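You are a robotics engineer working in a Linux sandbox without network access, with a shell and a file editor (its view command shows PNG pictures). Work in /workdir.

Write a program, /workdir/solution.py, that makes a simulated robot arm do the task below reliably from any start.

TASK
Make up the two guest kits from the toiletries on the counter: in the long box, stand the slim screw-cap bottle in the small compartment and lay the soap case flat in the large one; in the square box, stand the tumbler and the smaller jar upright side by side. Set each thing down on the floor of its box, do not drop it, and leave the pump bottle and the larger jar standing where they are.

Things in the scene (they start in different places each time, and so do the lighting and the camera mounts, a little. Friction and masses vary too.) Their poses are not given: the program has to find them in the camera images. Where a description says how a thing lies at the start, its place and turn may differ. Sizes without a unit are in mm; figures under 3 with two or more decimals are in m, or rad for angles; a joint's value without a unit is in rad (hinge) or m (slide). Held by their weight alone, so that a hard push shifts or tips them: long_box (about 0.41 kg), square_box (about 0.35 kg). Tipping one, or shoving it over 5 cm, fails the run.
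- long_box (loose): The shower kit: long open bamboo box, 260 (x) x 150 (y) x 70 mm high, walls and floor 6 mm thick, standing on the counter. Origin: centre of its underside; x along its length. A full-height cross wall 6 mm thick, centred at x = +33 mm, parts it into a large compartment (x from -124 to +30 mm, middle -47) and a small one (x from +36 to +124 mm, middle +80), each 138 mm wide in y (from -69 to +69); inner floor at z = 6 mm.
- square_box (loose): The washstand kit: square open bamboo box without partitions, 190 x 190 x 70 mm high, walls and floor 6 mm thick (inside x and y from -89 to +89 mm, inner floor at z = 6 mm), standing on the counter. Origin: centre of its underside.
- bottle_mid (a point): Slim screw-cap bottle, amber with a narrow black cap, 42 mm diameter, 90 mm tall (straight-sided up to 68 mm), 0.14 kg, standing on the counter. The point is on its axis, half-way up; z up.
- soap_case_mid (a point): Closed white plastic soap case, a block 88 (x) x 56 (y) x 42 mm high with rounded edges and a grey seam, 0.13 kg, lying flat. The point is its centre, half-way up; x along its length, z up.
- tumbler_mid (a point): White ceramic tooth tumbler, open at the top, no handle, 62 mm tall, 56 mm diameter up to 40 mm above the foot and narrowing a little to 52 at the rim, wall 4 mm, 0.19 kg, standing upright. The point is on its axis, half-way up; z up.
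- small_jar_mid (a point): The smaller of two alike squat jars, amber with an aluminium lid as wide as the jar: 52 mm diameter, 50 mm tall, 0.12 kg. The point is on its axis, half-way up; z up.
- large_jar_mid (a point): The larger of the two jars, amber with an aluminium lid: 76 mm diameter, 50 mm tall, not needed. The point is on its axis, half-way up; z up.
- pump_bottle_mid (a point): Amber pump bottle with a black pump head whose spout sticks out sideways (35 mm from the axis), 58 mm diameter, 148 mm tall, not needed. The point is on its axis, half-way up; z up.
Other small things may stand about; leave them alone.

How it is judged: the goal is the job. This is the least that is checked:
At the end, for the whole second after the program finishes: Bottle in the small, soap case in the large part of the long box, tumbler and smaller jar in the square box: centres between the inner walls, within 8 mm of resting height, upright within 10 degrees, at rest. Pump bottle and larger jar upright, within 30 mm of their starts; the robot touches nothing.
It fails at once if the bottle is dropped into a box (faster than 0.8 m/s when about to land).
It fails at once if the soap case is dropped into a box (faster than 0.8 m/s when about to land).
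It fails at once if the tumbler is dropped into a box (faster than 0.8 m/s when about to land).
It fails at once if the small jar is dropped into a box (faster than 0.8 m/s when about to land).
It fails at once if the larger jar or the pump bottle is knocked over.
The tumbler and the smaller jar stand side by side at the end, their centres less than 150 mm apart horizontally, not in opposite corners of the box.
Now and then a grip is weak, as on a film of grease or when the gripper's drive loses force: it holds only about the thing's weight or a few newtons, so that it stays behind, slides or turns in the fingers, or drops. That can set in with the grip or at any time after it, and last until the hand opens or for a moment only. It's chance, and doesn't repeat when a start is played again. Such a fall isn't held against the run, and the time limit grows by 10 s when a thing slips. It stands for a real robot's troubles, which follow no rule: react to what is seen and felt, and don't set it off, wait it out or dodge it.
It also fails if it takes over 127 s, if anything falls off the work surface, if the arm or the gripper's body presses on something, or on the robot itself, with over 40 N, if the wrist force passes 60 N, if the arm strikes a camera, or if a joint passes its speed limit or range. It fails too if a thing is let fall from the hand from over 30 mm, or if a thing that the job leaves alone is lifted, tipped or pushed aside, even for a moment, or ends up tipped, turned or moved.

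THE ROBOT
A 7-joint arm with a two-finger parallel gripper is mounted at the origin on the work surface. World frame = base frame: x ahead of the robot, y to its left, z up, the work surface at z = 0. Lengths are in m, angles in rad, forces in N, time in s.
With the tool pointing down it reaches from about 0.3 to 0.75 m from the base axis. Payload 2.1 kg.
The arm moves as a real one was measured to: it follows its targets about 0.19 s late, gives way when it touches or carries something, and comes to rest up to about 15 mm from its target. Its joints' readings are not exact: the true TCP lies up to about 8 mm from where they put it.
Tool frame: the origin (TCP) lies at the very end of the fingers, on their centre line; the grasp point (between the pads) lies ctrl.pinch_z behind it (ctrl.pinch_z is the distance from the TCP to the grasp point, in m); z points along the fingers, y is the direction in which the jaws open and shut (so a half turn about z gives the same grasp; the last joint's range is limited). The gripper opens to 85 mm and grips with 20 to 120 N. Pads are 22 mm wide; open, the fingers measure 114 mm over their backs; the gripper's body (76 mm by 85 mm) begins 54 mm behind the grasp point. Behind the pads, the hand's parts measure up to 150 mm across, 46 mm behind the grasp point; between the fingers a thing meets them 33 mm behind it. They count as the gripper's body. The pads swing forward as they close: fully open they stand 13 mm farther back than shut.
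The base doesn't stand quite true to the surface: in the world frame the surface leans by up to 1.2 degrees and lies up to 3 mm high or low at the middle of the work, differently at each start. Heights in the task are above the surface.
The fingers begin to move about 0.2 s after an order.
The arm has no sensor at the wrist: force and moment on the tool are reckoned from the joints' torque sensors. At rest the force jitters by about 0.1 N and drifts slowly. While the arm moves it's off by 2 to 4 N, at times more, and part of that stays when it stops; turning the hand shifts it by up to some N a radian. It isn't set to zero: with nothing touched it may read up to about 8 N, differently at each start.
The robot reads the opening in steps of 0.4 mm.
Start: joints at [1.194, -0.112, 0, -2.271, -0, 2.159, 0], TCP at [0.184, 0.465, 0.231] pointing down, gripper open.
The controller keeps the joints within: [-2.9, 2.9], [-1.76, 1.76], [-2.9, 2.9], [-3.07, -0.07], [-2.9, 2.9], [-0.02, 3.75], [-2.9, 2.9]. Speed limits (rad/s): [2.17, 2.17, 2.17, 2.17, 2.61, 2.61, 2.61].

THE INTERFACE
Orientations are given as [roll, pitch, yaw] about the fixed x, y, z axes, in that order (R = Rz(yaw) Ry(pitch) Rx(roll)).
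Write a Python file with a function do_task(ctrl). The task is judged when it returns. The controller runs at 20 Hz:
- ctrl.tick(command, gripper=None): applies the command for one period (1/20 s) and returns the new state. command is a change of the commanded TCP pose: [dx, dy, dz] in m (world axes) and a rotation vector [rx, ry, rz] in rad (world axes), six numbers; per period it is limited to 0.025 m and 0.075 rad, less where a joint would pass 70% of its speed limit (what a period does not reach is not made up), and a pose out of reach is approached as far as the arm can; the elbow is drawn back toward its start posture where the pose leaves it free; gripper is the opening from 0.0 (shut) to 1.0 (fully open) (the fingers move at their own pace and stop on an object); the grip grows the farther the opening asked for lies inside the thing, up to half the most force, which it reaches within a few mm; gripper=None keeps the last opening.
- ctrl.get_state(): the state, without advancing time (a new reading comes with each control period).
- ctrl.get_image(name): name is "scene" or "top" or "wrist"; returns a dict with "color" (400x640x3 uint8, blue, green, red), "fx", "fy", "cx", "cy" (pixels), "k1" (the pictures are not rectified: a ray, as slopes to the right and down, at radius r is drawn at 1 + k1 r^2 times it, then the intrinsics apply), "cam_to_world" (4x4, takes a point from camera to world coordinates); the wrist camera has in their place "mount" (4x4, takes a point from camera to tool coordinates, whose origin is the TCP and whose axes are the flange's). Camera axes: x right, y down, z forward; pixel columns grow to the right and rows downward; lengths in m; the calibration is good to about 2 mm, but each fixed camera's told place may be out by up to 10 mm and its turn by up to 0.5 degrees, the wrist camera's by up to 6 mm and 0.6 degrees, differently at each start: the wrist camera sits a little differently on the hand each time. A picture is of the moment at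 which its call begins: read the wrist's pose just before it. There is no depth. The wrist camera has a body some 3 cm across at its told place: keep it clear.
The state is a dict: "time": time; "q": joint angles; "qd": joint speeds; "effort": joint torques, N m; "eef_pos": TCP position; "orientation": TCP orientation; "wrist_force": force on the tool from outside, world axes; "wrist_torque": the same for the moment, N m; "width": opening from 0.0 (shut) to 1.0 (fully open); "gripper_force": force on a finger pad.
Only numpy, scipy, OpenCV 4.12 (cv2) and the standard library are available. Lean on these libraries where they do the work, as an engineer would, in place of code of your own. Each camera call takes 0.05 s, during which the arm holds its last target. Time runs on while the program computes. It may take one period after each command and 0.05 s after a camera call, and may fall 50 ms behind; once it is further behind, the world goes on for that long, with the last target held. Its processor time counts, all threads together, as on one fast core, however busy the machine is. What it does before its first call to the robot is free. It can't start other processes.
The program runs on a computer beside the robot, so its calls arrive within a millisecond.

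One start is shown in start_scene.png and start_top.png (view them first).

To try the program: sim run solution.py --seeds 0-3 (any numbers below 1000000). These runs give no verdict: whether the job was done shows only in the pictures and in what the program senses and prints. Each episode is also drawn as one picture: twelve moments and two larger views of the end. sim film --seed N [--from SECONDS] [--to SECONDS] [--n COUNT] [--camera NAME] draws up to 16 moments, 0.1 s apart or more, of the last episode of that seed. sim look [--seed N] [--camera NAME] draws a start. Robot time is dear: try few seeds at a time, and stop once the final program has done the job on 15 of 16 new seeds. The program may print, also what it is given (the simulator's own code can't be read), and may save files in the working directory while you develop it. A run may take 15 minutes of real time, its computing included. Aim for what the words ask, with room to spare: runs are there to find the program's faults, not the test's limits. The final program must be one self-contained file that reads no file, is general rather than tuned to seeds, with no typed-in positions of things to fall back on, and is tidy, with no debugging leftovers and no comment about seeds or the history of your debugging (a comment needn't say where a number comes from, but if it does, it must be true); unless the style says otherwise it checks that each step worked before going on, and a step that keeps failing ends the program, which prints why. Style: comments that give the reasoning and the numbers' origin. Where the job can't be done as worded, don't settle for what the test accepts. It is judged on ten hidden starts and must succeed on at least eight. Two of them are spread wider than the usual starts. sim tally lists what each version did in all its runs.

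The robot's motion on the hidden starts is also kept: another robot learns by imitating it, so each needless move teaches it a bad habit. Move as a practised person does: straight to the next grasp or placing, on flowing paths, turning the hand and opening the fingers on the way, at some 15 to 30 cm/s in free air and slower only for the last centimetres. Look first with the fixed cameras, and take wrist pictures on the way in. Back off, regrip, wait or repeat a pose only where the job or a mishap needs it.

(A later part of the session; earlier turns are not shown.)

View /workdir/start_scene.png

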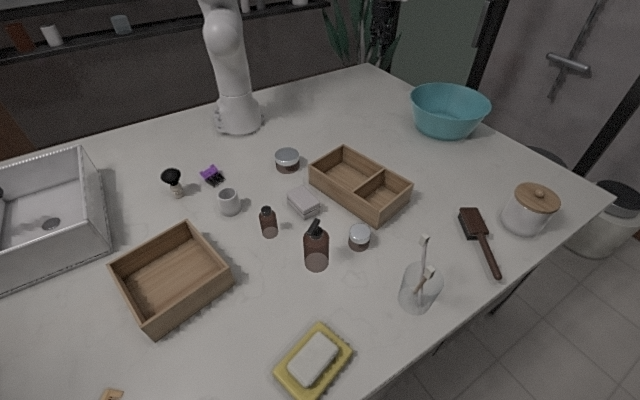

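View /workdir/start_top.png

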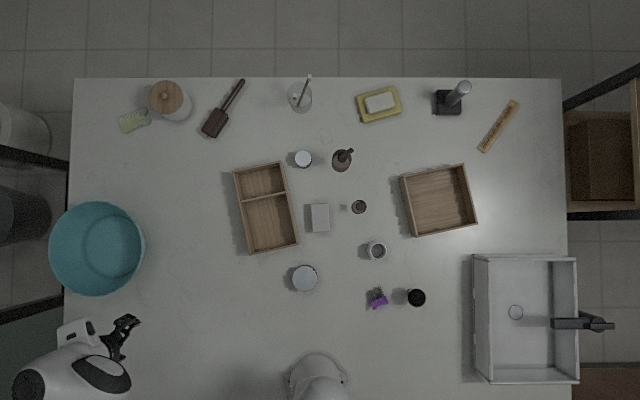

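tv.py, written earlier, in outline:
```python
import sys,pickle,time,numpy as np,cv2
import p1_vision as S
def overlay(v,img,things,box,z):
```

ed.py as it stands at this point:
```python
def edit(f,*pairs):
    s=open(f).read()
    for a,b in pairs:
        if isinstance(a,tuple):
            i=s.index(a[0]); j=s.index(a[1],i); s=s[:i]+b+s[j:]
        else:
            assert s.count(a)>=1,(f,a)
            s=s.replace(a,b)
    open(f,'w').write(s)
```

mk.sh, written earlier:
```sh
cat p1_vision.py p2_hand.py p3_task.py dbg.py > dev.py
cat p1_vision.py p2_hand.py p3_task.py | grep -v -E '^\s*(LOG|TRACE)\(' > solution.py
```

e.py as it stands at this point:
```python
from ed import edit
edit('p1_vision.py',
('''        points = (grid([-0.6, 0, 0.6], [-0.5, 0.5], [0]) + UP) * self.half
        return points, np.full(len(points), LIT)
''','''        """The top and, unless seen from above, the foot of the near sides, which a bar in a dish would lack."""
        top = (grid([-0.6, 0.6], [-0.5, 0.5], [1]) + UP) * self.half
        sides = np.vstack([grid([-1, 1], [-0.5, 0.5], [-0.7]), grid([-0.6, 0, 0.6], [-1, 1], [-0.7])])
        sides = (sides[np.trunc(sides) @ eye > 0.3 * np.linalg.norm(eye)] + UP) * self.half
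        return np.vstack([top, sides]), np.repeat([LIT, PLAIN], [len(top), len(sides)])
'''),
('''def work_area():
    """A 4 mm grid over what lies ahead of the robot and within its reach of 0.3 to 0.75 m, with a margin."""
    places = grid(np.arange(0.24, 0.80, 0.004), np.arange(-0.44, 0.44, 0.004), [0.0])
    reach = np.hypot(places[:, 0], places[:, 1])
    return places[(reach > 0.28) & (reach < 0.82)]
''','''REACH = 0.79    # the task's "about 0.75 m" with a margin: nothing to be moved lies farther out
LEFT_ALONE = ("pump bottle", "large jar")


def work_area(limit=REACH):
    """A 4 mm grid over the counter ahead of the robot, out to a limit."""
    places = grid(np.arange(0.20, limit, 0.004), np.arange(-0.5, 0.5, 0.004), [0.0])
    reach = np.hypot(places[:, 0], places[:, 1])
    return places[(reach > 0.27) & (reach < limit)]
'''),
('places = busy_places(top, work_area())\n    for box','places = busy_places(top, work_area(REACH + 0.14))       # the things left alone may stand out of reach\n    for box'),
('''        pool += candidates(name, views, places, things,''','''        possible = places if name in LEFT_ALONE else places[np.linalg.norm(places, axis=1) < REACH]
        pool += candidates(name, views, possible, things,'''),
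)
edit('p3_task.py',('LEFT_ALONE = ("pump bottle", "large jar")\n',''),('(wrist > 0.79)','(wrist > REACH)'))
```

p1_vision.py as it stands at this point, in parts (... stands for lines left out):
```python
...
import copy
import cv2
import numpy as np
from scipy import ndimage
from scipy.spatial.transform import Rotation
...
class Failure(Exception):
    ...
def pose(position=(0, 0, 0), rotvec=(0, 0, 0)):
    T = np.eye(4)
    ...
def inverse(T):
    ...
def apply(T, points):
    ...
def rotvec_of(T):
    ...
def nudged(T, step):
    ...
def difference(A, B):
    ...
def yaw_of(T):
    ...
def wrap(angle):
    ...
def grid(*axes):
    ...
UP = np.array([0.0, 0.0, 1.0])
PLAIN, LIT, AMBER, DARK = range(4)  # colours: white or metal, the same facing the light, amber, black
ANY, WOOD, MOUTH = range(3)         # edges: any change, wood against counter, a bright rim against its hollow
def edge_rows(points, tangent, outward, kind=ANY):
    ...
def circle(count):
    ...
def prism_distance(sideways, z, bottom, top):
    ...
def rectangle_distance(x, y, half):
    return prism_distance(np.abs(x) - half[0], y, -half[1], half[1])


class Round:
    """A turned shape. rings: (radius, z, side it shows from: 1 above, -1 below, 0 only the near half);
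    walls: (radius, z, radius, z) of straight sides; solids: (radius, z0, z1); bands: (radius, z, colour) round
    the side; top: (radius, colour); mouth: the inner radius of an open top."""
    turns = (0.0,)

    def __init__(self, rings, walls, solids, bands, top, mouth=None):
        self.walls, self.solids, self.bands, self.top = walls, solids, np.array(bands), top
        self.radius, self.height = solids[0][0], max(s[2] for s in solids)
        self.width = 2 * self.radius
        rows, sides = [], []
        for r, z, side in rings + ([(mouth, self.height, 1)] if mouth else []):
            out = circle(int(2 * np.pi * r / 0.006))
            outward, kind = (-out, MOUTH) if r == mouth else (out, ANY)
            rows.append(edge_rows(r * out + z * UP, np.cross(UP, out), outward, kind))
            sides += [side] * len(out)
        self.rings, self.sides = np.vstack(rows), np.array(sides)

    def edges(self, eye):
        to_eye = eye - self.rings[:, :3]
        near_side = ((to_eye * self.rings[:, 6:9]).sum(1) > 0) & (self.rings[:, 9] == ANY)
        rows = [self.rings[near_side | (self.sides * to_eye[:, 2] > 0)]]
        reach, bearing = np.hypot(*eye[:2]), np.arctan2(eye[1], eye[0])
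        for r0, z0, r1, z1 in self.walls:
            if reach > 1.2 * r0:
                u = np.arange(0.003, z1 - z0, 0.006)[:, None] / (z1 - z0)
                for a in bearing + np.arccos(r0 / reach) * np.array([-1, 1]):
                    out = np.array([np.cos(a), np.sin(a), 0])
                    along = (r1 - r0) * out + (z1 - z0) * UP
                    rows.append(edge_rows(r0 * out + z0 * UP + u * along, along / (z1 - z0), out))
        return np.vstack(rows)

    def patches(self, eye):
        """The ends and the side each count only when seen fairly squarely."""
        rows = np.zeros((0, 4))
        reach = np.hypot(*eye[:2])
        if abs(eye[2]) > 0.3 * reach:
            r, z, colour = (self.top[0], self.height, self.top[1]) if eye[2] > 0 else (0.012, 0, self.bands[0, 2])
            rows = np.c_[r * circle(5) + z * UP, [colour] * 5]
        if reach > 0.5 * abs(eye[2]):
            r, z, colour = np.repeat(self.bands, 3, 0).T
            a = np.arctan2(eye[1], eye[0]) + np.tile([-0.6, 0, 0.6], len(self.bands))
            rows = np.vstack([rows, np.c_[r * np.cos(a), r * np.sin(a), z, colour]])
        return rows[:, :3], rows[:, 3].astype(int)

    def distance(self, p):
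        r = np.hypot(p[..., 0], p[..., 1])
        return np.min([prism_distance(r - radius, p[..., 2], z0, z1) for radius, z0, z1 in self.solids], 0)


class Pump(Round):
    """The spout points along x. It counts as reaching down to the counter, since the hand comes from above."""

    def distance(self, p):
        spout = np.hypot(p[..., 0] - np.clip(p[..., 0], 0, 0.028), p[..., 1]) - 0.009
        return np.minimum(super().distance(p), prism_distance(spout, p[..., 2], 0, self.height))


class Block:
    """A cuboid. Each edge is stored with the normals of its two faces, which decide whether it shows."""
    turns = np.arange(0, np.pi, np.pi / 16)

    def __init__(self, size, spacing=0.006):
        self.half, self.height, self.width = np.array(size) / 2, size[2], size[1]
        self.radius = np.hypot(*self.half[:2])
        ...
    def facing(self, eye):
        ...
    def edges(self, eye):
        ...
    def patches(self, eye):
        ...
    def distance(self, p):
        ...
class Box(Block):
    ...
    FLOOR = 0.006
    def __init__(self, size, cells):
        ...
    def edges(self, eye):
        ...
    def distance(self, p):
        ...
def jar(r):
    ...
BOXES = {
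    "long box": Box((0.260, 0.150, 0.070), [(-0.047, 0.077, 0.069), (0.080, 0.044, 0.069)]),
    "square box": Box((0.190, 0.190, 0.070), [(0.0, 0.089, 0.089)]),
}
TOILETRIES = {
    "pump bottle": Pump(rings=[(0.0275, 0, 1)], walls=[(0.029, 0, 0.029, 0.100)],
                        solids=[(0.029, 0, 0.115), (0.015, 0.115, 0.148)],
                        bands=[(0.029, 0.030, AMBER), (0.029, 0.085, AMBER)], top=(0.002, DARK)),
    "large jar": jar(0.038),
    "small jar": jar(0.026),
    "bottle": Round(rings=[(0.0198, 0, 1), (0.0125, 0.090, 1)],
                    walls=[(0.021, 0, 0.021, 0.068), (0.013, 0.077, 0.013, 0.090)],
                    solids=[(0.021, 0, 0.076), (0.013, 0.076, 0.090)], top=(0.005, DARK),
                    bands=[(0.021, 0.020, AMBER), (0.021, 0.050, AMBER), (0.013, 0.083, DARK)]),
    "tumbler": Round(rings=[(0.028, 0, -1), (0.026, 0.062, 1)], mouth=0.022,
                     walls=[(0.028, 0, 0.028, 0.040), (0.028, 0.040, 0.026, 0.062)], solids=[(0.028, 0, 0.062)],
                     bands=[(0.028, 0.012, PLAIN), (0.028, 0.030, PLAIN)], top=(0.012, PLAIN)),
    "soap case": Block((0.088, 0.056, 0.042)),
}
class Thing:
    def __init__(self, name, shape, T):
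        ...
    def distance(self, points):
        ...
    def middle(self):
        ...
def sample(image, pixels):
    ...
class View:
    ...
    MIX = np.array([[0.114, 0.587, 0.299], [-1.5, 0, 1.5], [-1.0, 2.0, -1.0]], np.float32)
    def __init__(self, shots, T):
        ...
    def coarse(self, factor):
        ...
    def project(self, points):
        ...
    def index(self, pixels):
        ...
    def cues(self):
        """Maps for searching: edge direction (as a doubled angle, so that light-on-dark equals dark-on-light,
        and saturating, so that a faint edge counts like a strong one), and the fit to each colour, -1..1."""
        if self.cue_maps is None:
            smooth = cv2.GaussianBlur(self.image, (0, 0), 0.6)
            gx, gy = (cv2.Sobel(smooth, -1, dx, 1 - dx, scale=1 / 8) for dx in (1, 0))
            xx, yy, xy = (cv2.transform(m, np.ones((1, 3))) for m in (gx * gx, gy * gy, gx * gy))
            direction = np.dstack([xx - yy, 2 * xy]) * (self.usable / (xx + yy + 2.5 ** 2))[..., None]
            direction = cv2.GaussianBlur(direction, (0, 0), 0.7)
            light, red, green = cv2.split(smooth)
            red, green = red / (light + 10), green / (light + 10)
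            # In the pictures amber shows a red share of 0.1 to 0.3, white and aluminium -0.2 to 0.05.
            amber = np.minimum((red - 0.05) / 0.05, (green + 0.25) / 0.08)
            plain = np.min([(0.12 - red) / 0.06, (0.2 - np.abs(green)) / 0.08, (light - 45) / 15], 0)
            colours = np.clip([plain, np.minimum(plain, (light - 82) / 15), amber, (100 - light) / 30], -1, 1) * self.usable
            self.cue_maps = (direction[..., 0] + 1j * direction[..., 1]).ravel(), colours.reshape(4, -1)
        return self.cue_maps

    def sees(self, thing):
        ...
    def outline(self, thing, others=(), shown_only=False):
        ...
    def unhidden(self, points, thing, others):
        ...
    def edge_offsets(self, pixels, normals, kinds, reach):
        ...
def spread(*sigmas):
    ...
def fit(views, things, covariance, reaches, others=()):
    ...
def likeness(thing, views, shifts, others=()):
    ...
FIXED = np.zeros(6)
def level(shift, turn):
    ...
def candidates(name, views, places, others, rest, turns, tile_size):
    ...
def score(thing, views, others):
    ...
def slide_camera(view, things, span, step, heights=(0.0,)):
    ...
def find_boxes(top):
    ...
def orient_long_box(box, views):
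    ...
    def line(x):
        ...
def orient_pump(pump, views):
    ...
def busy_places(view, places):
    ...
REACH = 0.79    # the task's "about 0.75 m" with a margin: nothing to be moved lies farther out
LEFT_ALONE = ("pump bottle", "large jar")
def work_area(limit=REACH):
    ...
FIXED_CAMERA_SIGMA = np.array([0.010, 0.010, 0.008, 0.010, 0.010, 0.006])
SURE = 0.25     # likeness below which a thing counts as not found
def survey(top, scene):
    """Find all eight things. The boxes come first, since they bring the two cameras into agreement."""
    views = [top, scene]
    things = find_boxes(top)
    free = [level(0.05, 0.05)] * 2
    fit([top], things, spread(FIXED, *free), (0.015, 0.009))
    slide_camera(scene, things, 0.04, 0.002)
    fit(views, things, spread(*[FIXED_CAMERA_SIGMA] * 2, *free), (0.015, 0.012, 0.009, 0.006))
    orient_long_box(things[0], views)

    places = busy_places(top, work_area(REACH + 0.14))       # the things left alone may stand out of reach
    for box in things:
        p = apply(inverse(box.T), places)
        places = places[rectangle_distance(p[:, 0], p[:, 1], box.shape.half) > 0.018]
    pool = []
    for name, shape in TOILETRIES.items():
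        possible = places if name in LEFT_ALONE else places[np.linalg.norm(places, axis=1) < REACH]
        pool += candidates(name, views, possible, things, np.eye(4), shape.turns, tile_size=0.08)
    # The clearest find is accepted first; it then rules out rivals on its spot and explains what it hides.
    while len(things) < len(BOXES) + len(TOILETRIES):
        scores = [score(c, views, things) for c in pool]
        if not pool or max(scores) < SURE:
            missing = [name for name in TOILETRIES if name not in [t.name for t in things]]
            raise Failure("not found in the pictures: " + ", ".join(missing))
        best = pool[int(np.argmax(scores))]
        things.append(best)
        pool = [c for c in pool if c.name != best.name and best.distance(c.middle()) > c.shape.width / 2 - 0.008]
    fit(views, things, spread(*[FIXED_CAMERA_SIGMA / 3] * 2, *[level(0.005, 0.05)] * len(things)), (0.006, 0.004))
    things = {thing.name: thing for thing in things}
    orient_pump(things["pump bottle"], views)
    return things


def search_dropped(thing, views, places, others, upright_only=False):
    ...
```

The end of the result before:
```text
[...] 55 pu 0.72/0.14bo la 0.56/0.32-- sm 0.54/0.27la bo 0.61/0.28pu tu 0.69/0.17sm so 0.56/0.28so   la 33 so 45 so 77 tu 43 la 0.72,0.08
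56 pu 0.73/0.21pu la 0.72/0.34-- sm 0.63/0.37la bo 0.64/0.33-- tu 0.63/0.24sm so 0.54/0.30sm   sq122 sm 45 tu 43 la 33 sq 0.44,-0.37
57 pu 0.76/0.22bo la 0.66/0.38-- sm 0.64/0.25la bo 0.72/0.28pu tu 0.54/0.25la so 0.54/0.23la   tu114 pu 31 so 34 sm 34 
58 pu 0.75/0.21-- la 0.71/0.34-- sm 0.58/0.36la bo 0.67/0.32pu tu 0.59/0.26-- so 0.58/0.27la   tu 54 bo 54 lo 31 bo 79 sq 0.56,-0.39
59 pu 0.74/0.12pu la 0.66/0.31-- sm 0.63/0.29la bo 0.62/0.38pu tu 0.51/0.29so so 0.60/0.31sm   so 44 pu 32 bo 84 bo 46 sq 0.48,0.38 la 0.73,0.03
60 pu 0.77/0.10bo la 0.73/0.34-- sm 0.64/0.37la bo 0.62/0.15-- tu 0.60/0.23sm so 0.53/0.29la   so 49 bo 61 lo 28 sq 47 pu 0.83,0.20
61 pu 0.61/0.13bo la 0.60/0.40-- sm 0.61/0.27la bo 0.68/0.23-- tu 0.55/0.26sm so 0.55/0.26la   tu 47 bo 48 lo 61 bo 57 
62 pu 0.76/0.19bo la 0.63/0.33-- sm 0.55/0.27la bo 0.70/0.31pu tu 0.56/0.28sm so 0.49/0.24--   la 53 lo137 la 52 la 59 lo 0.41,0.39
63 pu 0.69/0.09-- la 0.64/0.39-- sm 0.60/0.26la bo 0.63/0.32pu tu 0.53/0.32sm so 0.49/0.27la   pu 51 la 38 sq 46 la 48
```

```bash
cd /workdir; cat > t.py <<'E'
from tv import *
for s in (20,21,23,3,15,1):
    d,V=load(s); pool=[]
    oc=S.candidates
    def c(*a,**k):
        r=oc(*a,**k); pool.extend(r); return r
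    S.candidates=c; t=time.process_time()
    th=S.survey(*V); S.candidates=oc; print(s,time.process_time()-t)
    T=list(th.values())
    for c in pool:
        if c.name in('large jar',) or (s in (15,1) and c.name in ('soap case','tumbler')): print('  ',c.name,c.T[:2,3],'%.2f'%S.score(c,V,[t for t in T if t.distance(c.middle())>.01]))
E
OMP_NUM_THREADS=1 python3 t.py;  OMP_NUM_THREADS=1 python3 tv.py "[20,15,1]" 2.4
```

View /workdir/pics/o.png

```text
20 3.162878498
   large jar [0.696 0.087] 0.59
   large jar [ 0.86 -0.25] 0.54
   large jar [ 0.41  -0.202] 0.26
   large jar [ 0.875 -0.265] 0.20
   large jar [0.676 0.088] 0.19
21 4.052463607
   large jar [0.473 0.092] 0.56
   large jar [ 0.892 -0.259] 0.48
   large jar [ 0.477 -0.178] 0.29
   large jar [0.876 0.062] 0.19
   large jar [0.457 0.079] 0.15
23 3.9142641869999997
   large jar [0.755 0.147] 0.65
   large jar [ 0.87  -0.267] 0.43
   large jar [ 0.876 -0.284] 0.25
   large jar [ 0.661 -0.048] 0.23
   large jar [ 0.664 -0.07 ] 0.07
3 4.902990063999999
   large jar [0.393 0.06 ] 0.61
   large jar [ 0.845 -0.257] 0.41
   large jar [ 0.832 -0.243] 0.34
   large jar [ 0.853 -0.277] 0.20
   large jar [0.85  0.046] 0.14
15 4.3953215619999995
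   large jar [0.711 0.073] 0.69
   large jar [ 0.834 -0.229] 0.37
   large jar [ 0.836 -0.246] 0.31
   large jar [ 0.658 -0.172] 0.24
   large jar [0.853 0.048] 0.20
   tumbler [ 0.559 -0.153] 0.59
   tumbler [ 0.65  -0.175] 0.27
   tumbler [ 0.668 -0.193] 0.24
   tumbler [0.709 0.085] 0.25
   tumbler [ 0.542 -0.133] 0.17
   soap case [ 0.68  -0.193] 0.25
   soap case [ 0.567 -0.149] 0.24
   soap case [0.545 0.067] 0.12
   soap case [0.499 0.146] 0.38
   soap case [0.704 0.069] 0.21
1 4.225940522000002
   large jar [ 0.292 -0.068] 0.59
   large jar [ 0.849 -0.193] 0.37
   large jar [ 0.847 -0.212] 0.28
   large jar [ 0.309 -0.074] 0.20
   large jar [ 0.853 -0.304] 0.21
   tumbler [ 0.666 -0.081] 0.60
   tumbler [ 0.703 -0.105] 0.46
   tumbler [0.58  0.006] 0.35
   tumbler [ 0.68  -0.091] 0.29
   tumbler [ 0.719 -0.115] 0.29
   soap case [ 0.441 -0.02 ] 0.54
   soap case [ 0.459 -0.014] 0.36
   soap case [0.558 0.027] 0.26
   soap case [ 0.708 -0.11 ] 0.30
   soap case [0.531 0.045] 0.28
20 3.80s pu 0.75 la 0.59 sm 0.57 bo 0.62 tu 0.61 so 0.54 yaw 0.01
15 3.90s pu 0.71 la 0.69 sm 0.63 bo 0.71 tu 0.59 so 0.38 yaw -0.33
1 3.85s pu 0.59 la 0.59 sm 0.54 bo 0.61 tu 0.60 so 0.54 yaw 0.31
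```

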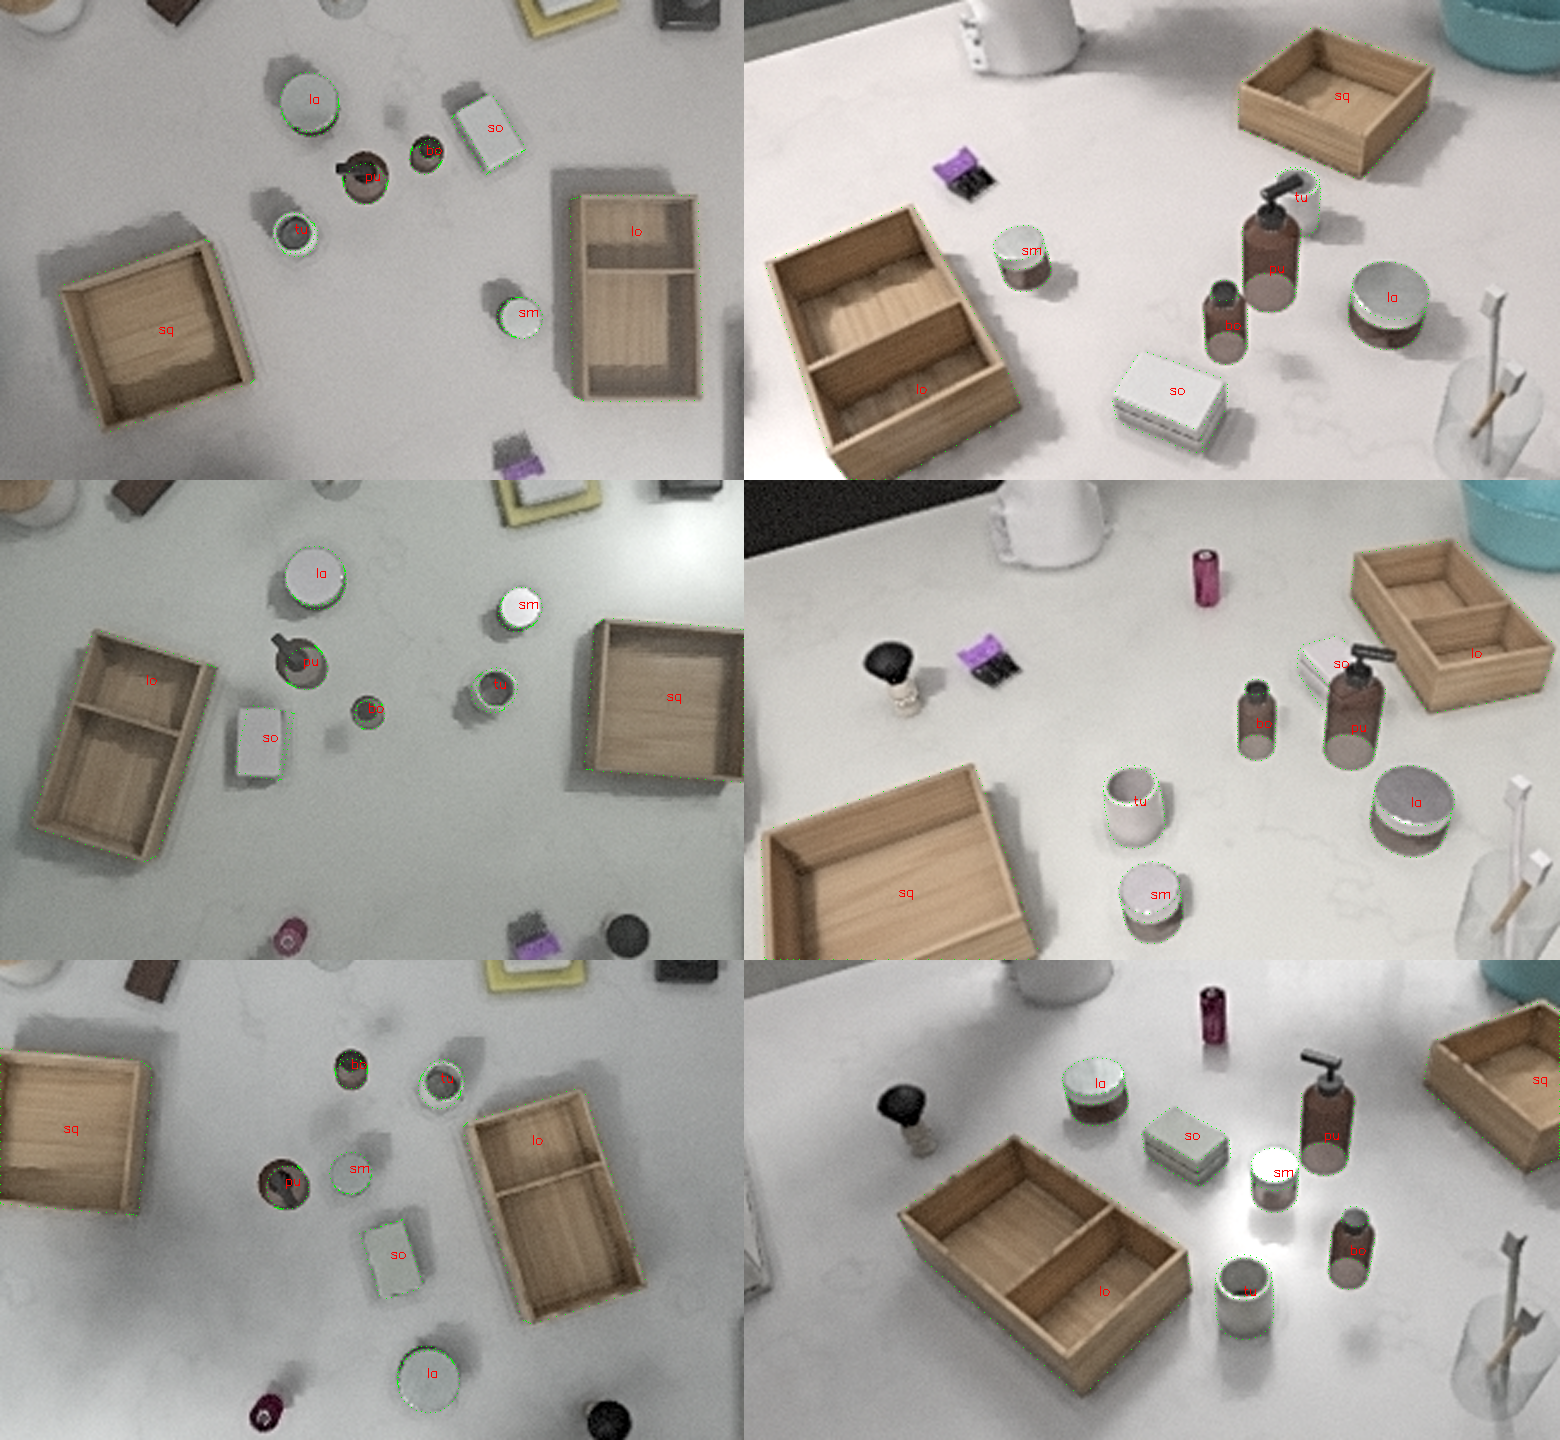

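```bash
cd /workdir; cat > e.py <<'E'
from ed import edit
edit('p1_vision.py',
('(green + 0.25) / 0.08)','(0.25 - np.abs(green)) / 0.08)'),
("        scores = [score(c, views, things) for c in pool]\n","        scores = [score(c, views, things) - 0.15 * (np.linalg.norm(c.T[:2, 3]) > REACH) for c in pool]\n"),
("# The clearest find is accepted first; it then rules out rivals on its spot and explains what it hides.","# The clearest find is accepted first; it then rules out rivals on its spot and explains what it hides. One out\n    # of reach must be clearer than the rest, since that is where the counter's other things mostly stand."),
)
E
python3 e.py; cat > t.py <<'E'
from tv import *
import cProfile,pstats
d,V=load(20)
cProfile.run('S.survey(*V)','/tmp/p'); pstats.Stats('/tmp/p').sort_stats('cumtime').print_stats(16)
d,V=load(20); p=S.busy_places(V[0],S.work_area()); print(len(p),len(S.work_area()),len(np.unique(np.floor(p[:,:2]/.08)@[1,1000])))
E
OMP_NUM_THREADS=1 python3 t.py
```

```text
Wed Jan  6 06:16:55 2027    /tmp/p

         1544997 function calls in 4.781 seconds

   Ordered by: cumulative time
   List reduced from 221 to 16 due to restriction <16>

   ncalls  tottime  percall  cumtime  percall filename:lineno(function)
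        1    0.000    0.000    4.781    4.781 {built-in method builtins.exec}
        1    0.000    0.000    4.781    4.781 <string>:1(<module>)
        1    0.003    0.003    4.781    4.781 /workdir/p1_vision.py:573(survey)
        6    0.288    0.048    4.203    0.701 /workdir/p1_vision.py:462(candidates)
     1769    1.063    0.001    3.816    0.002 /workdir/p1_vision.py:427(likeness)
     3710    0.218    0.000    0.857    0.000 /workdir/p1_vision.py:325(outline)
     2522    0.063    0.000    0.638    0.000 /workdir/p1_vision.py:181(patches)
    14588    0.257    0.000    0.540    0.000 /workdir/p1_vision.py:291(project)
     7881    0.168    0.000    0.509    0.000 /workdir/p1_vision.py:297(index)
     7572    0.030    0.000    0.484    0.000 /workdir/p1_vision.py:66(grid)
    52113    0.263    0.000    0.263    0.000 {method 'reduce' of 'numpy.ufunc' objects}
       33    0.025    0.001    0.259    0.008 /workdir/p1_vision.py:381(fit)


19990 32339 87
```

```bash
cd /workdir; cat > e.py <<'E'
from ed import edit
edit('p1_vision.py',
('''        top = (grid([-0.6, 0.6], [-0.5, 0.5], [1]) + UP) * self.half
        sides = np.vstack([grid([-1, 1], [-0.5, 0.5], [-0.7]), grid([-0.6, 0, 0.6], [-1, 1], [-0.7])])
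        sides = (sides[np.trunc(sides) @ eye > 0.3 * np.linalg.norm(eye)] + UP) * self.half
        return np.vstack([top, sides]), np.repeat([LIT, PLAIN], [len(top), len(sides)])
''','''        spots = self.spots[np.trunc(self.spots) @ eye > 0.3 * np.linalg.norm(eye)]
        return (spots + UP) * self.half, np.where(spots[:, 2] == 1, LIT, PLAIN)
'''),
('"""The top and, unless seen from above, the foot of the near sides, which a bar in a dish would lack."""','"""The spots on faces that are seen fairly squarely."""'),
('''    turns = np.arange(0, np.pi, np.pi / 16)
''','''    turns = np.arange(0, np.pi, np.pi / 16)
    # Spots of known colour, in half sizes: on the top, and low on the sides, where a bar in a dish would differ.
    spots = np.vstack([grid([-0.6, 0.6], [-0.5, 0.5], [1]), grid([-1, 1], [-0.5, 0.5], [-0.7]),
                       grid([-0.6, 0, 0.6], [-1, 1], [-0.7])])
'''))
E
python3 e.py; cat > t.py <<'E'
from tv import *
import multiprocessing as mp
def f(s):
    d,V=load(s); t=time.process_time(); th=S.survey(*V); t=time.process_time()-t
    dr,_=V[0].cues(); e=cv2.blur(np.abs(dr).reshape(400,640),(21,21)).ravel()
    w=S.work_area(); ew=e[V[0].index(V[0].project(w+.045*S.UP))]
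    return (th,[v.T for v in V]),[t]+[e[V[0].index(V[0].project(th[n].T[:3,3]+.045*S.UP))] for n in S.TOILETRIES]+[np.median(ew),np.percentile(ew,25),np.mean(ew>.12),np.mean(ew>.2)]
with mp.Pool(4) as p: r=p.map(f,range(64))
pickle.dump({s:x[0] for s,x in enumerate(r)},open('data/maps64.pkl','wb'))
a=np.array([x[1] for x in r]); print(a.min(0),a.mean(0),a.max(0),sep='\n')
E
OMP_NUM_THREADS=1 python3 t.py; cat plan_t.py
```

```text
[2.82  0.54  0.186 0.301 0.469 0.446 0.216 0.169 0.035 0.551 0.467]
[3.801 0.647 0.29  0.466 0.536 0.575 0.285 0.226 0.063 0.632 0.533]
[4.794 0.719 0.455 0.6   0.594 0.646 0.376 0.289 0.119 0.749 0.641]
import pickle,time,numpy as np,cv2,sys
import dev as S
class C:
    pinch_z=.0187
    def __init__(s,d): s.d=d; s.k=0
    def get_image(s,n): s.k+=1; return s.d[n][s.k%len(s.d[n])]
    def get_state(s): return s.d['state']
ims=[]
for s in eval(sys.argv[1]):
    t0=time.process_time(); j=S.Job(C(pickle.load(open(f'data/s{s}.pkl','rb')))); o='%2d %.1fs '%(s,time.process_time()-t0)
    im=cv2.applyColorMap((j.clutter.heights*1200).clip(0,255).astype(np.uint8),cv2.COLORMAP_HOT)
    for t in j.things.values(): im[t.distance(j.clutter.ground+.03*S.UP)<0.002]=(255,128,0)
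    ims.append(cv2.resize(im[::-1,::-1],None,fx=2.5,fy=2.5,interpolation=0))
    todo=j.plan.unfinished();P=j.plan
    while todo:
        t0=time.process_time(); th,c,op=P.next_grasp(j.config); dt=time.process_time()-t0
        r=P.room(c[None],S.hand_points(op),th)[0]; dy=c[3]-j.config[3]
        th.T=S.pose(th.T[:3,3],c[3]*S.UP); g=S.inverse(S.tool_pose(c))@th.T; cf,cost=P.placings_in_box(th,g); k=np.argmin(cost+S.travel_cost(c,cf)); j.config=cf[k]; th.T=S.tool_pose(cf[k])@g
        o+='| %s %3.0fms r%2.0f g%2.0f t%.2f y%+.1f%+.1f c%.2f '%(th.name[:2],dt*1e3,r*1e3,(op-th.shape.width)*1e3,c[4],dy,cf[k,3]-c[3],cost[k]); todo.remove(th)
    print(o)
if len(ims)==24: cv2.imwrite('pics/o.png',np.vstack([np.hstack(ims[i*4:i*4+4]) for i in range(6)]))
```

```bash
cd /workdir; sh mk.sh; for r in 0,16 16,32 32,48 48,64; do OMP_NUM_THREADS=1 python3 plan_t.py "range($r)" > st_$r.txt 2>&1 & done; wait; cat st_0,16.txt st_16,32.txt st_32,48.txt st_48,64.txt; rm st_*.txt
```

```text
 0 3.7s | sm  21ms r16 g22 t0.00 y+0.4-0.2 c0.03 | bo   7ms r56 g22 t0.00 y-1.2-0.1 c0.00 | tu  21ms r27 g22 t0.00 y-0.9-0.1 c0.02 | so  23ms r10 g22 t0.00 y+1.0+1.3 c0.05 
 1 3.3s | sm   9ms r13 g22 t0.00 y+0.2+0.1 c0.00 | bo   3ms r61 g22 t0.00 y-0.6-0.2 c0.00 | tu   6ms r29 g22 t0.00 y+0.2+0.2 c0.02 | so   2ms r75 g22 t0.00 y-0.8-1.6 c0.05 
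 2 3.5s | sm  22ms r25 g22 t0.00 y+0.0+0.0 c0.01 | bo   5ms r15 g22 t0.00 y-0.4-0.8 c0.00 | tu  12ms r49 g22 t0.00 y+0.1+0.7 c0.02 | so   8ms r24 g22 t0.00 y-1.6+2.0 c0.05 
 3 4.2s | tu  13ms r26 g22 t0.00 y+0.0+0.1 c0.00 | sm  17ms r18 g22 t0.00 y+0.1-0.1 c0.00 | so   9ms r83 g22 t0.00 y-0.6-2.3 c0.05 | bo   3ms r152 g22 t0.00 y+0.3+0.9 c0.00 
 4 4.1s | so  11ms r25 g22 t0.00 y+0.2-0.1 c0.05 | tu   8ms r44 g22 t0.00 y-0.0+0.1 c0.03 | sm   9ms r14 g22 t0.00 y-0.3-0.1 c0.01 | bo   3ms r14 g22 t0.00 y-0.6-0.3 c0.00 
 5 4.2s | tu  20ms r32 g22 t0.00 y+0.0+0.0 c0.00 | sm  16ms r36 g22 t0.00 y-0.0+0.0 c0.00 | bo   8ms r29 g22 t0.00 y-0.0-1.0 c0.00 | so   4ms r18 g22 t0.00 y-0.7-1.3 c0.05 
 6 3.3s | bo   9ms r53 g22 t0.00 y-0.3-0.6 c0.00 | sm  55ms r35 g22 t0.00 y+0.0-0.1 c0.01 | tu  47ms r12 g22 t0.00 y-0.6+0.2 c0.00 | so   2ms r20 g22 t0.00 y+0.5+1.1 c0.05 
 7 3.8s | tu  17ms r54 g22 t0.00 y+0.0+0.2 c0.02 | sm  12ms r13 g22 t0.00 y-0.4+0.4 c0.01 | bo   6ms r24 g22 t0.00 y-1.1-0.2 c0.00 | so   3ms r154 g22 t0.00 y-1.2-0.8 c0.05 
 8 3.7s | tu   8ms r18 g22 t0.00 y-0.1+0.0 c0.02 | so  10ms r33 g22 t0.00 y-0.5+1.1 c0.05 | bo   8ms r40 g22 t0.00 y-1.1-0.1 c0.00 | sm   4ms r12 g22 t0.00 y+0.3+0.2 c0.02 
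 9 4.1s | tu  10ms r31 g22 t0.00 y+0.0+0.2 c0.02 | bo   4ms r39 g22 t0.00 y-0.6-0.3 c0.00 | sm   7ms r17 g22 t0.00 y+0.8+0.1 c0.01 | so   3ms r143 g22 t0.00 y-1.4-1.5 c0.05 
10 4.6s | bo   9ms r26 g22 t0.00 y-0.8-0.2 c0.00 | sm  74ms r56 g22 t0.00 y+0.0+0.1 c0.00 | tu  54ms r36 g22 t0.00 y-0.1+0.1 c0.00 | so  54ms r10 g22 t0.00 y-1.0+2.1 c0.05 
11 3.6s | bo   8ms r41 g22 t0.00 y-0.3-0.8 c0.00 | sm  18ms r15 g22 t0.00 y+0.1-0.0 c0.01 | tu  10ms r42 g22 t0.00 y+0.0-0.0 c0.02 | so   3ms r56 g22 t0.00 y+1.4-0.3 c0.05 
12 4.0s | bo   6ms r20 g22 t0.00 y-1.0-0.0 c0.00 | tu   9ms r15 g22 t0.00 y-0.5+0.1 c0.00 | sm   9ms r19 g22 t0.00 y-0.1+0.1 c0.00 | so   3ms r11 g22 t0.00 y-0.7-0.8 c0.05 
13 3.0s | tu   9ms r19 g22 t0.00 y+0.0+0.0 c0.00 | bo  10ms r61 g22 t0.00 y-0.9-0.1 c0.00 | sm   8ms r26 g22 t0.00 y+0.1+0.5 c0.01 | so   2ms r14 g22 t0.00 y-0.9-1.7 c0.05 
14 3.9s | bo  12ms r47 g22 t0.00 y-0.5-0.0 c0.00 | sm  11ms r20 g22 t0.00 y+0.2+0.5 c0.01 | tu  10ms r26 g22 t0.00 y+0.1+0.3 c0.00 | so  14ms r21 g22 t0.00 y-2.8-0.3 c0.05 
15 4.0s | bo   6ms r32 g22 t0.00 y-1.0-0.1 c0.00 | so   3ms r22 g22 t0.00 y-0.3+1.5 c0.05 | tu   5ms r24 g22 t0.00 y-0.0-0.1 c0.03 | sm   6ms r59 g22 t0.00 y-0.0+0.0 c0.04 
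16 3.6s | tu  11ms r43 g22 t0.00 y+0.2+0.0 c0.02 | bo  11ms r37 g22 t0.00 y-1.1-0.1 c0.00 | sm   7ms r246 g22 t0.00 y+0.1+1.1 c0.01 | so   8ms r72 g22 t0.00 y-1.4-1.7 c0.05 
17 3.6s | sm  10ms r37 g22 t0.00 y+0.0+0.0 c0.04 | bo   3ms r17 g22 t0.00 y-0.2-0.7 c0.00 | so   7ms r44 g22 t0.00 y+1.5-0.3 c0.05 | tu   4ms r35 g22 t0.00 y-0.1-0.1 c0.08 
18 3.4s | sm  12ms r21 g22 t0.00 y+0.2+0.2 c0.00 | tu   9ms r13 g22 t0.00 y-0.1+0.1 c0.00 | bo   5ms r17 g22 t0.00 y-0.9-0.6 c0.00 | so   2ms r32 g22 t0.00 y+0.3+0.9 c0.07 
19 3.6s | bo  12ms r40 g22 t0.00 y-1.0-0.1 c0.00 | tu  28ms r33 g22 t0.00 y-0.1+0.0 c0.00 | sm  21ms r77 g22 t0.00 y-0.0+0.0 c0.00 | so  15ms r12 g22 t0.00 y+1.0+0.2 c0.09 
20 4.1s | tu  11ms r17 g22 t0.00 y+0.0+0.3 c0.02 | bo  10ms r16 g22 t0.00 y-0.3-0.8 c0.00 | sm   9ms r19 g22 t0.00 y+0.5+0.6 c0.01 | so  12ms r114 g22 t0.00 y-0.9-2.1 c0.05 
21 3.4s | bo   5ms r42 g22 t0.00 y-0.1-0.9 c0.00 | tu 122ms r55 g22 t0.00 y-0.1-0.3 c0.00 | sm 114ms r51 g22 t0.00 y-0.1+0.1 c0.00 | so  94ms r 5 g13 t0.25 y+1.4+0.1 c0.05 
22 3.8s | sm   8ms r27 g22 t0.00 y+0.0+0.2 c0.01 | bo   3ms r29 g22 t0.00 y-0.9-0.0 c0.00 | tu   6ms r22 g22 t0.00 y+0.0+0.9 c0.02 | so   6ms r58 g22 t0.00 y-1.6-1.3 c0.05 
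23 2.7s | so  19ms r50 g22 t0.00 y-0.5+0.6 c0.05 | tu  14ms r15 g22 t0.00 y+0.1-0.0 c0.03 | bo   9ms r29 g22 t0.00 y-0.5-0.8 c0.00 | sm   6ms r164 g22 t0.00 y+0.1+0.8 c0.01 
24 3.4s | sm   8ms r34 g22 t0.00 y+0.0+0.2 c0.01 | bo   3ms r34 g22 t0.00 y-1.1-0.0 c0.00 | tu   6ms r20 g22 t0.00 y+0.0+1.1 c0.02 | so   2ms r17 g22 t0.00 y-0.2+0.3 c0.15 
25 3.3s | bo   9ms r127 g22 t0.00 y-0.1-0.4 c0.00 | tu  17ms r58 g22 t0.00 y+0.0+0.4 c0.02 | sm  12ms r12 g22 t0.00 y+0.5-0.1 c0.00 | so   3ms r15 g22 t0.00 y-0.0+0.4 c0.21 
26 3.0s | bo   5ms r17 g22 t0.00 y-0.1-0.7 c0.00 | sm  11ms r23 g22 t0.00 y+0.7+0.1 c0.01 | tu   9ms r156 g22 t0.00 y+0.0-0.0 c0.02 | so   4ms r28 g22 t0.00 y-1.1-1.7 c0.05 
27 3.3s | tu  11ms r34 g22 t0.00 y+0.0+0.0 c0.04 | bo   4ms r40 g22 t0.00 y-1.1-0.0 c0.00 | sm  27ms r13 g22 t0.00 y-1.2-0.1 c0.01 | so   2ms r167 g22 t0.00 y+0.9+1.5 c0.05 
28 3.8s | bo   4ms r56 g22 t0.00 y-0.5-0.0 c0.00 | sm  22ms r21 g22 t0.00 y+0.0+0.0 c0.01 | tu  22ms r33 g22 t0.00 y-0.0+0.0 c0.02 | so  18ms r12 g22 t0.00 y-1.4-0.6 c0.05 
29 3.4s | tu  15ms r17 g22 t0.00 y+0.0-0.6 c0.02 | sm  10ms r56 g22 t0.00 y+0.0-0.0 c0.01 | bo   5ms r10 g22 t0.00 y-0.8-0.2 c0.00 | so   2ms r65 g22 t0.00 y+1.5+0.4 c0.05 
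30 3.2s | bo   8ms r34 g22 t0.00 y-0.5-0.1 c0.00 | so  10ms r53 g22 t0.00 y-0.5-1.4 c0.05 | tu   7ms r38 g22 t0.00 y+0.2+0.1 c0.04 | sm  21ms r144 g22 t-0.25 y+0.0-0.0 c0.04 
31 3.8s | tu  17ms r29 g22 t0.00 y+0.0-0.0 c0.08 | bo  16ms r39 g22 t0.00 y-0.3-0.1 c0.28 | so   4ms r41 g22 t0.00 y+0.1+1.1 c0.05 | sm   6ms r57 g22 t0.00 y-0.7-0.0 c0.09 
32 3.1s | bo  14ms r13 g22 t0.00 y-0.8-0.1 c0.00 | sm  30ms r21 g22 t0.00 y+0.4-0.3 c0.01 | tu  30ms r19 g22 t0.00 y+0.6-0.6 c0.02 | so  24ms r10 g22 t0.00 y-1.3-0.9 c0.15 
33 3.6s | so  14ms r41 g22 t0.00 y-0.0+0.1 c0.05 | bo  11ms r28 g22 t0.00 y-1.1-0.1 c0.00 | sm  11ms r17 g22 t0.00 y-1.5+0.1 c0.00 | tu   6ms r108 g22 t0.00 y+0.1-0.1 c0.00 
34 3.8s | tu  22ms r38 g22 t0.00 y+0.0+0.3 c0.00 | sm  20ms r13 g22 t0.00 y-0.8+0.4 c0.01 | bo  11ms r49 g22 t0.00 y-0.6-0.1 c0.00 | so  52ms r11 g13 t0.00 y-1.7-0.2 c0.05 
35 4.0s | tu   7ms r77 g22 t0.00 y+0.0+0.1 c0.02 | bo   9ms r10 g22 t0.00 y+0.4-1.1 c0.00 | so   6ms r18 g22 t0.00 y-0.5-1.5 c0.05 | sm  15ms r39 g22 t0.00 y-0.1-0.1 c0.29 
36 3.3s | tu  11ms r50 g22 t0.00 y+0.0-0.1 c0.02 | bo  10ms r 9 g22 t0.00 y-0.4-0.6 c0.00 | sm  10ms r119 g22 t0.00 y+0.1+1.0 c0.03 | so   2ms r 8 g22 t0.00 y+0.5-0.4 c0.05 
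37 3.5s | tu  10ms r46 g22 t0.00 y+0.0-0.0 c0.07 | bo  12ms r66 g22 t0.00 y-0.5-0.3 c0.00 | sm  16ms r44 g22 t0.00 y-0.9-0.6 c0.01 | so  12ms r122 g22 t0.00 y-0.6+0.2 c0.19 
38 4.1s | tu  20ms r14 g22 t0.00 y+0.0+0.1 c0.00 | bo  14ms r26 g22 t0.00 y-0.8-0.2 c0.00 | sm  20ms r13 g22 t0.00 y+0.5+0.1 c0.01 | so  10ms r19 g22 t0.00 y-2.2-0.4 c0.05 
39 4.1s | bo  15ms r55 g22 t0.00 y-0.5-0.1 c0.22 | sm  79ms r16 g22 t0.00 y-0.6-0.0 c0.01 | tu  74ms r55 g22 t0.00 y+0.0-0.0 c0.02 | so  73ms r 9 g22 t0.00 y-1.0-0.4 c0.12 
40 3.0s | sm  23ms r37 g22 t0.00 y-0.5-0.0 c0.01 | tu  19ms r15 g22 t0.00 y+0.0-0.0 c0.02 | so  12ms r 8 g22 t0.00 y+0.6+0.2 c0.05 | bo   6ms r 8 g22 t0.00 y-2.2+0.2 c0.00 
41 3.5s | tu   9ms r34 g22 t0.00 y+0.0-0.0 c0.02 | bo   9ms r22 g22 t0.00 y-0.8-0.1 c0.00 | sm   5ms r140 g22 t0.00 y+0.1+0.8 c0.01 | so   7ms r190 g22 t0.00 y-1.7-1.1 c0.05 
42 3.5s | bo   4ms r46 g22 t0.00 y-0.7-0.1 c0.00 | tu  10ms r46 g22 t0.00 y-0.2-0.0 c0.00 | sm   7ms r67 g22 t0.00 y+0.0-0.0 c0.00 | so   2ms r12 g22 t0.00 y+0.4-2.1 c0.05 
43 3.5s | sm  15ms r39 g22 t0.00 y-0.3-0.2 c0.01 | so   7ms r53 g22 t0.00 y+0.7+0.3 c0.05 | bo  10ms r17 g22 t0.00 y-0.3-0.9 c0.00 | tu   6ms r31 g22 t0.00 y-0.1-0.0 c0.00 
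44 3.7s | so  17ms r38 g22 t0.00 y+0.4-0.4 c0.05 | tu  16ms r16 g22 t0.00 y+0.5-0.3 c0.05 | bo  10ms r18 g22 t0.00 y-0.4-1.0 c0.00 | sm   6ms r28 g22 t0.00 y+0.1+0.8 c0.01 
45 3.7s | sm  13ms r68 g22 t0.00 y-0.1-0.1 c0.01 | bo   3ms r22 g22 t0.00 y-0.4-0.1 c0.00 | tu   7ms r12 g22 t0.00 y+0.8-0.3 c0.02 | so   2ms r63 g22 t0.00 y+0.4+0.3 c0.05 
46 4.6s | tu  18ms r22 g22 t0.00 y+0.0-0.0 c0.02 | sm  20ms r49 g22 t0.00 y+0.0-0.0 c0.01 | bo  14ms r28 g22 t0.00 y-0.5-0.2 c0.15 | so   3ms r46 g22 t0.00 y-0.7-1.3 c0.05 
47 3.4s | so   9ms r45 g22 t0.00 y-2.3-0.2 c0.05 | bo   3ms r17 g22 t0.00 y+1.0+0.2 c0.00 | tu   4ms r13 g22 t0.00 y+0.2-0.1 c0.00 | sm   5ms r107 g22 t0.00 y+0.1-0.1 c0.00 
48 4.3s | tu  15ms r23 g22 t0.00 y+0.0+0.2 c0.02 | bo  15ms r65 g22 t0.00 y-0.7-0.4 c0.00 | so   4ms r46 g22 t0.00 y+0.9+0.3 c0.05 | sm   8ms r 9 g22 t0.00 y-0.1-0.0 c0.04 
49 3.3s | sm  32ms r76 g22 t0.00 y-0.1+0.0 c0.03 | bo   5ms r25 g22 t0.00 y-0.5-0.0 c0.00 | tu 102ms r17 g22 t0.00 y+0.0+0.5 c0.07 | so 121ms r 4 g22 t0.00 y-1.2+1.8 c0.05 
50 4.1s | tu  12ms r51 g22 t0.00 y-0.1-0.1 c0.02 | bo   7ms r17 g22 t0.00 y-1.1+0.1 c0.00 | sm  11ms r48 g22 t0.00 y+0.1+0.9 c0.01 | so   3ms r55 g22 t0.00 y-0.2+1.1 c0.05 
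51 4.2s | tu  18ms r39 g22 t0.00 y-0.1-0.1 c0.02 | bo  13ms r15 g22 t0.00 y-0.3-0.6 c0.00 | sm  10ms r44 g22 t0.00 y+0.1+0.8 c0.01 | so  10ms r62 g22 t0.00 y-1.4+1.6 c0.05 
52 3.6s | tu  21ms r50 g22 t0.00 y+0.0-0.0 c0.05 | bo   7ms r15 g22 t0.00 y-0.9-0.0 c0.03 | sm  10ms r23 g22 t0.00 y-1.4-0.1 c0.01 | so  10ms r76 g22 t0.00 y+1.2-1.3 c0.09 
53 3.3s | so  10ms r14 g22 t0.00 y-0.2+0.5 c0.05 | sm  11ms r83 g22 t0.00 y-0.2-0.1 c0.03 | tu   7ms r30 g22 t0.00 y-0.0+0.0 c0.07 | bo   2ms r19 g22 t0.00 y-0.7-0.1 c0.00 
54 4.1s | bo   9ms r38 g22 t0.00 y-0.8-0.2 c0.12 | sm  16ms r125 g22 t0.00 y-0.0+0.1 c0.00 | tu  10ms r16 g22 t0.00 y+0.0-0.0 c0.00 | so   3ms r44 g22 t0.00 y-1.1-1.0 c0.05 
55 4.1s | tu  14ms r17 g22 t0.00 y+0.0+0.0 c0.03 | so   8ms r43 g22 t0.00 y-0.0+0.1 c0.05 | bo   4ms r14 g22 t0.00 y-0.8-0.4 c0.00 | sm   4ms r39 g22 t0.00 y+0.0+0.7 c0.01 
56 3.7s | sm  32ms r32 g22 t0.00 y+0.0-0.1 c0.03 | bo   6ms r126 g22 t0.00 y-0.6-0.0 c0.04 | tu  60ms r21 g22 t0.25 y-0.1-1.6 c0.00 | so  42ms r 9 g22 t0.00 y+2.3+0.6 c0.05 
57 3.3s | bo   8ms r91 g22 t0.00 y-0.7-0.1 c0.00 | tu  10ms r15 g22 t0.00 y-0.6+0.1 c0.00 | sm  10ms r41 g22 t0.00 y+0.1-0.1 c0.00 | so   3ms r21 g22 t0.00 y+0.3+1.4 c0.05 
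58 3.6s | tu  16ms r16 g22 t0.00 y-0.5+0.2 c0.02 | bo   7ms r56 g22 t0.00 y-0.5-0.2 c0.00 | sm  10ms r18 g22 t0.00 y-0.0+0.7 c0.01 | so   4ms r12 g22 t0.00 y-0.7+1.2 c0.05 
59 3.7s | tu  12ms r18 g22 t0.00 y+0.4-0.2 c0.00 | bo   8ms r18 g22 t0.00 y-1.2-0.0 c0.00 | so   9ms r123 g22 t0.00 y-0.5-1.4 c0.05 | sm  34ms r88 g22 t-0.25 y+0.4+0.1 c0.09 
60 3.9s | tu  16ms r45 g22 t0.00 y+0.0+0.0 c0.02 | bo   8ms r23 g22 t0.00 y-0.5-0.1 c0.00 | sm  11ms r18 g22 t0.00 y+0.8+0.2 c0.00 | so   3ms r40 g22 t0.00 y+0.3-0.2 c0.17 
61 4.5s | sm  25ms r33 g22 t0.00 y-0.5-0.0 c0.01 | so   8ms r16 g22 t0.00 y+0.1+0.6 c0.05 | tu  19ms r18 g22 t0.00 y-0.7-0.0 c0.02 | bo   4ms r47 g22 t0.00 y-0.7-0.2 c0.18 
62 4.0s | tu  13ms r176 g22 t0.00 y-0.3-0.2 c0.02 | bo   4ms r33 g22 t0.00 y-0.0+0.0 c0.00 | sm   6ms r23 g22 t0.00 y-0.0+0.0 c0.01 | so   2ms r49 g22 t0.00 y-0.1+1.3 c0.05 
63 3.5s | bo   4ms r25 g22 t0.00 y-0.5-0.0 c0.00 | tu   8ms r23 g22 t0.00 y+0.0-0.1 c0.02 | sm   8ms r14 g22 t0.00 y+0.4-0.4 c0.01 | so   4ms r29 g22 t0.00 y+1.2+0.0 c0.05
```

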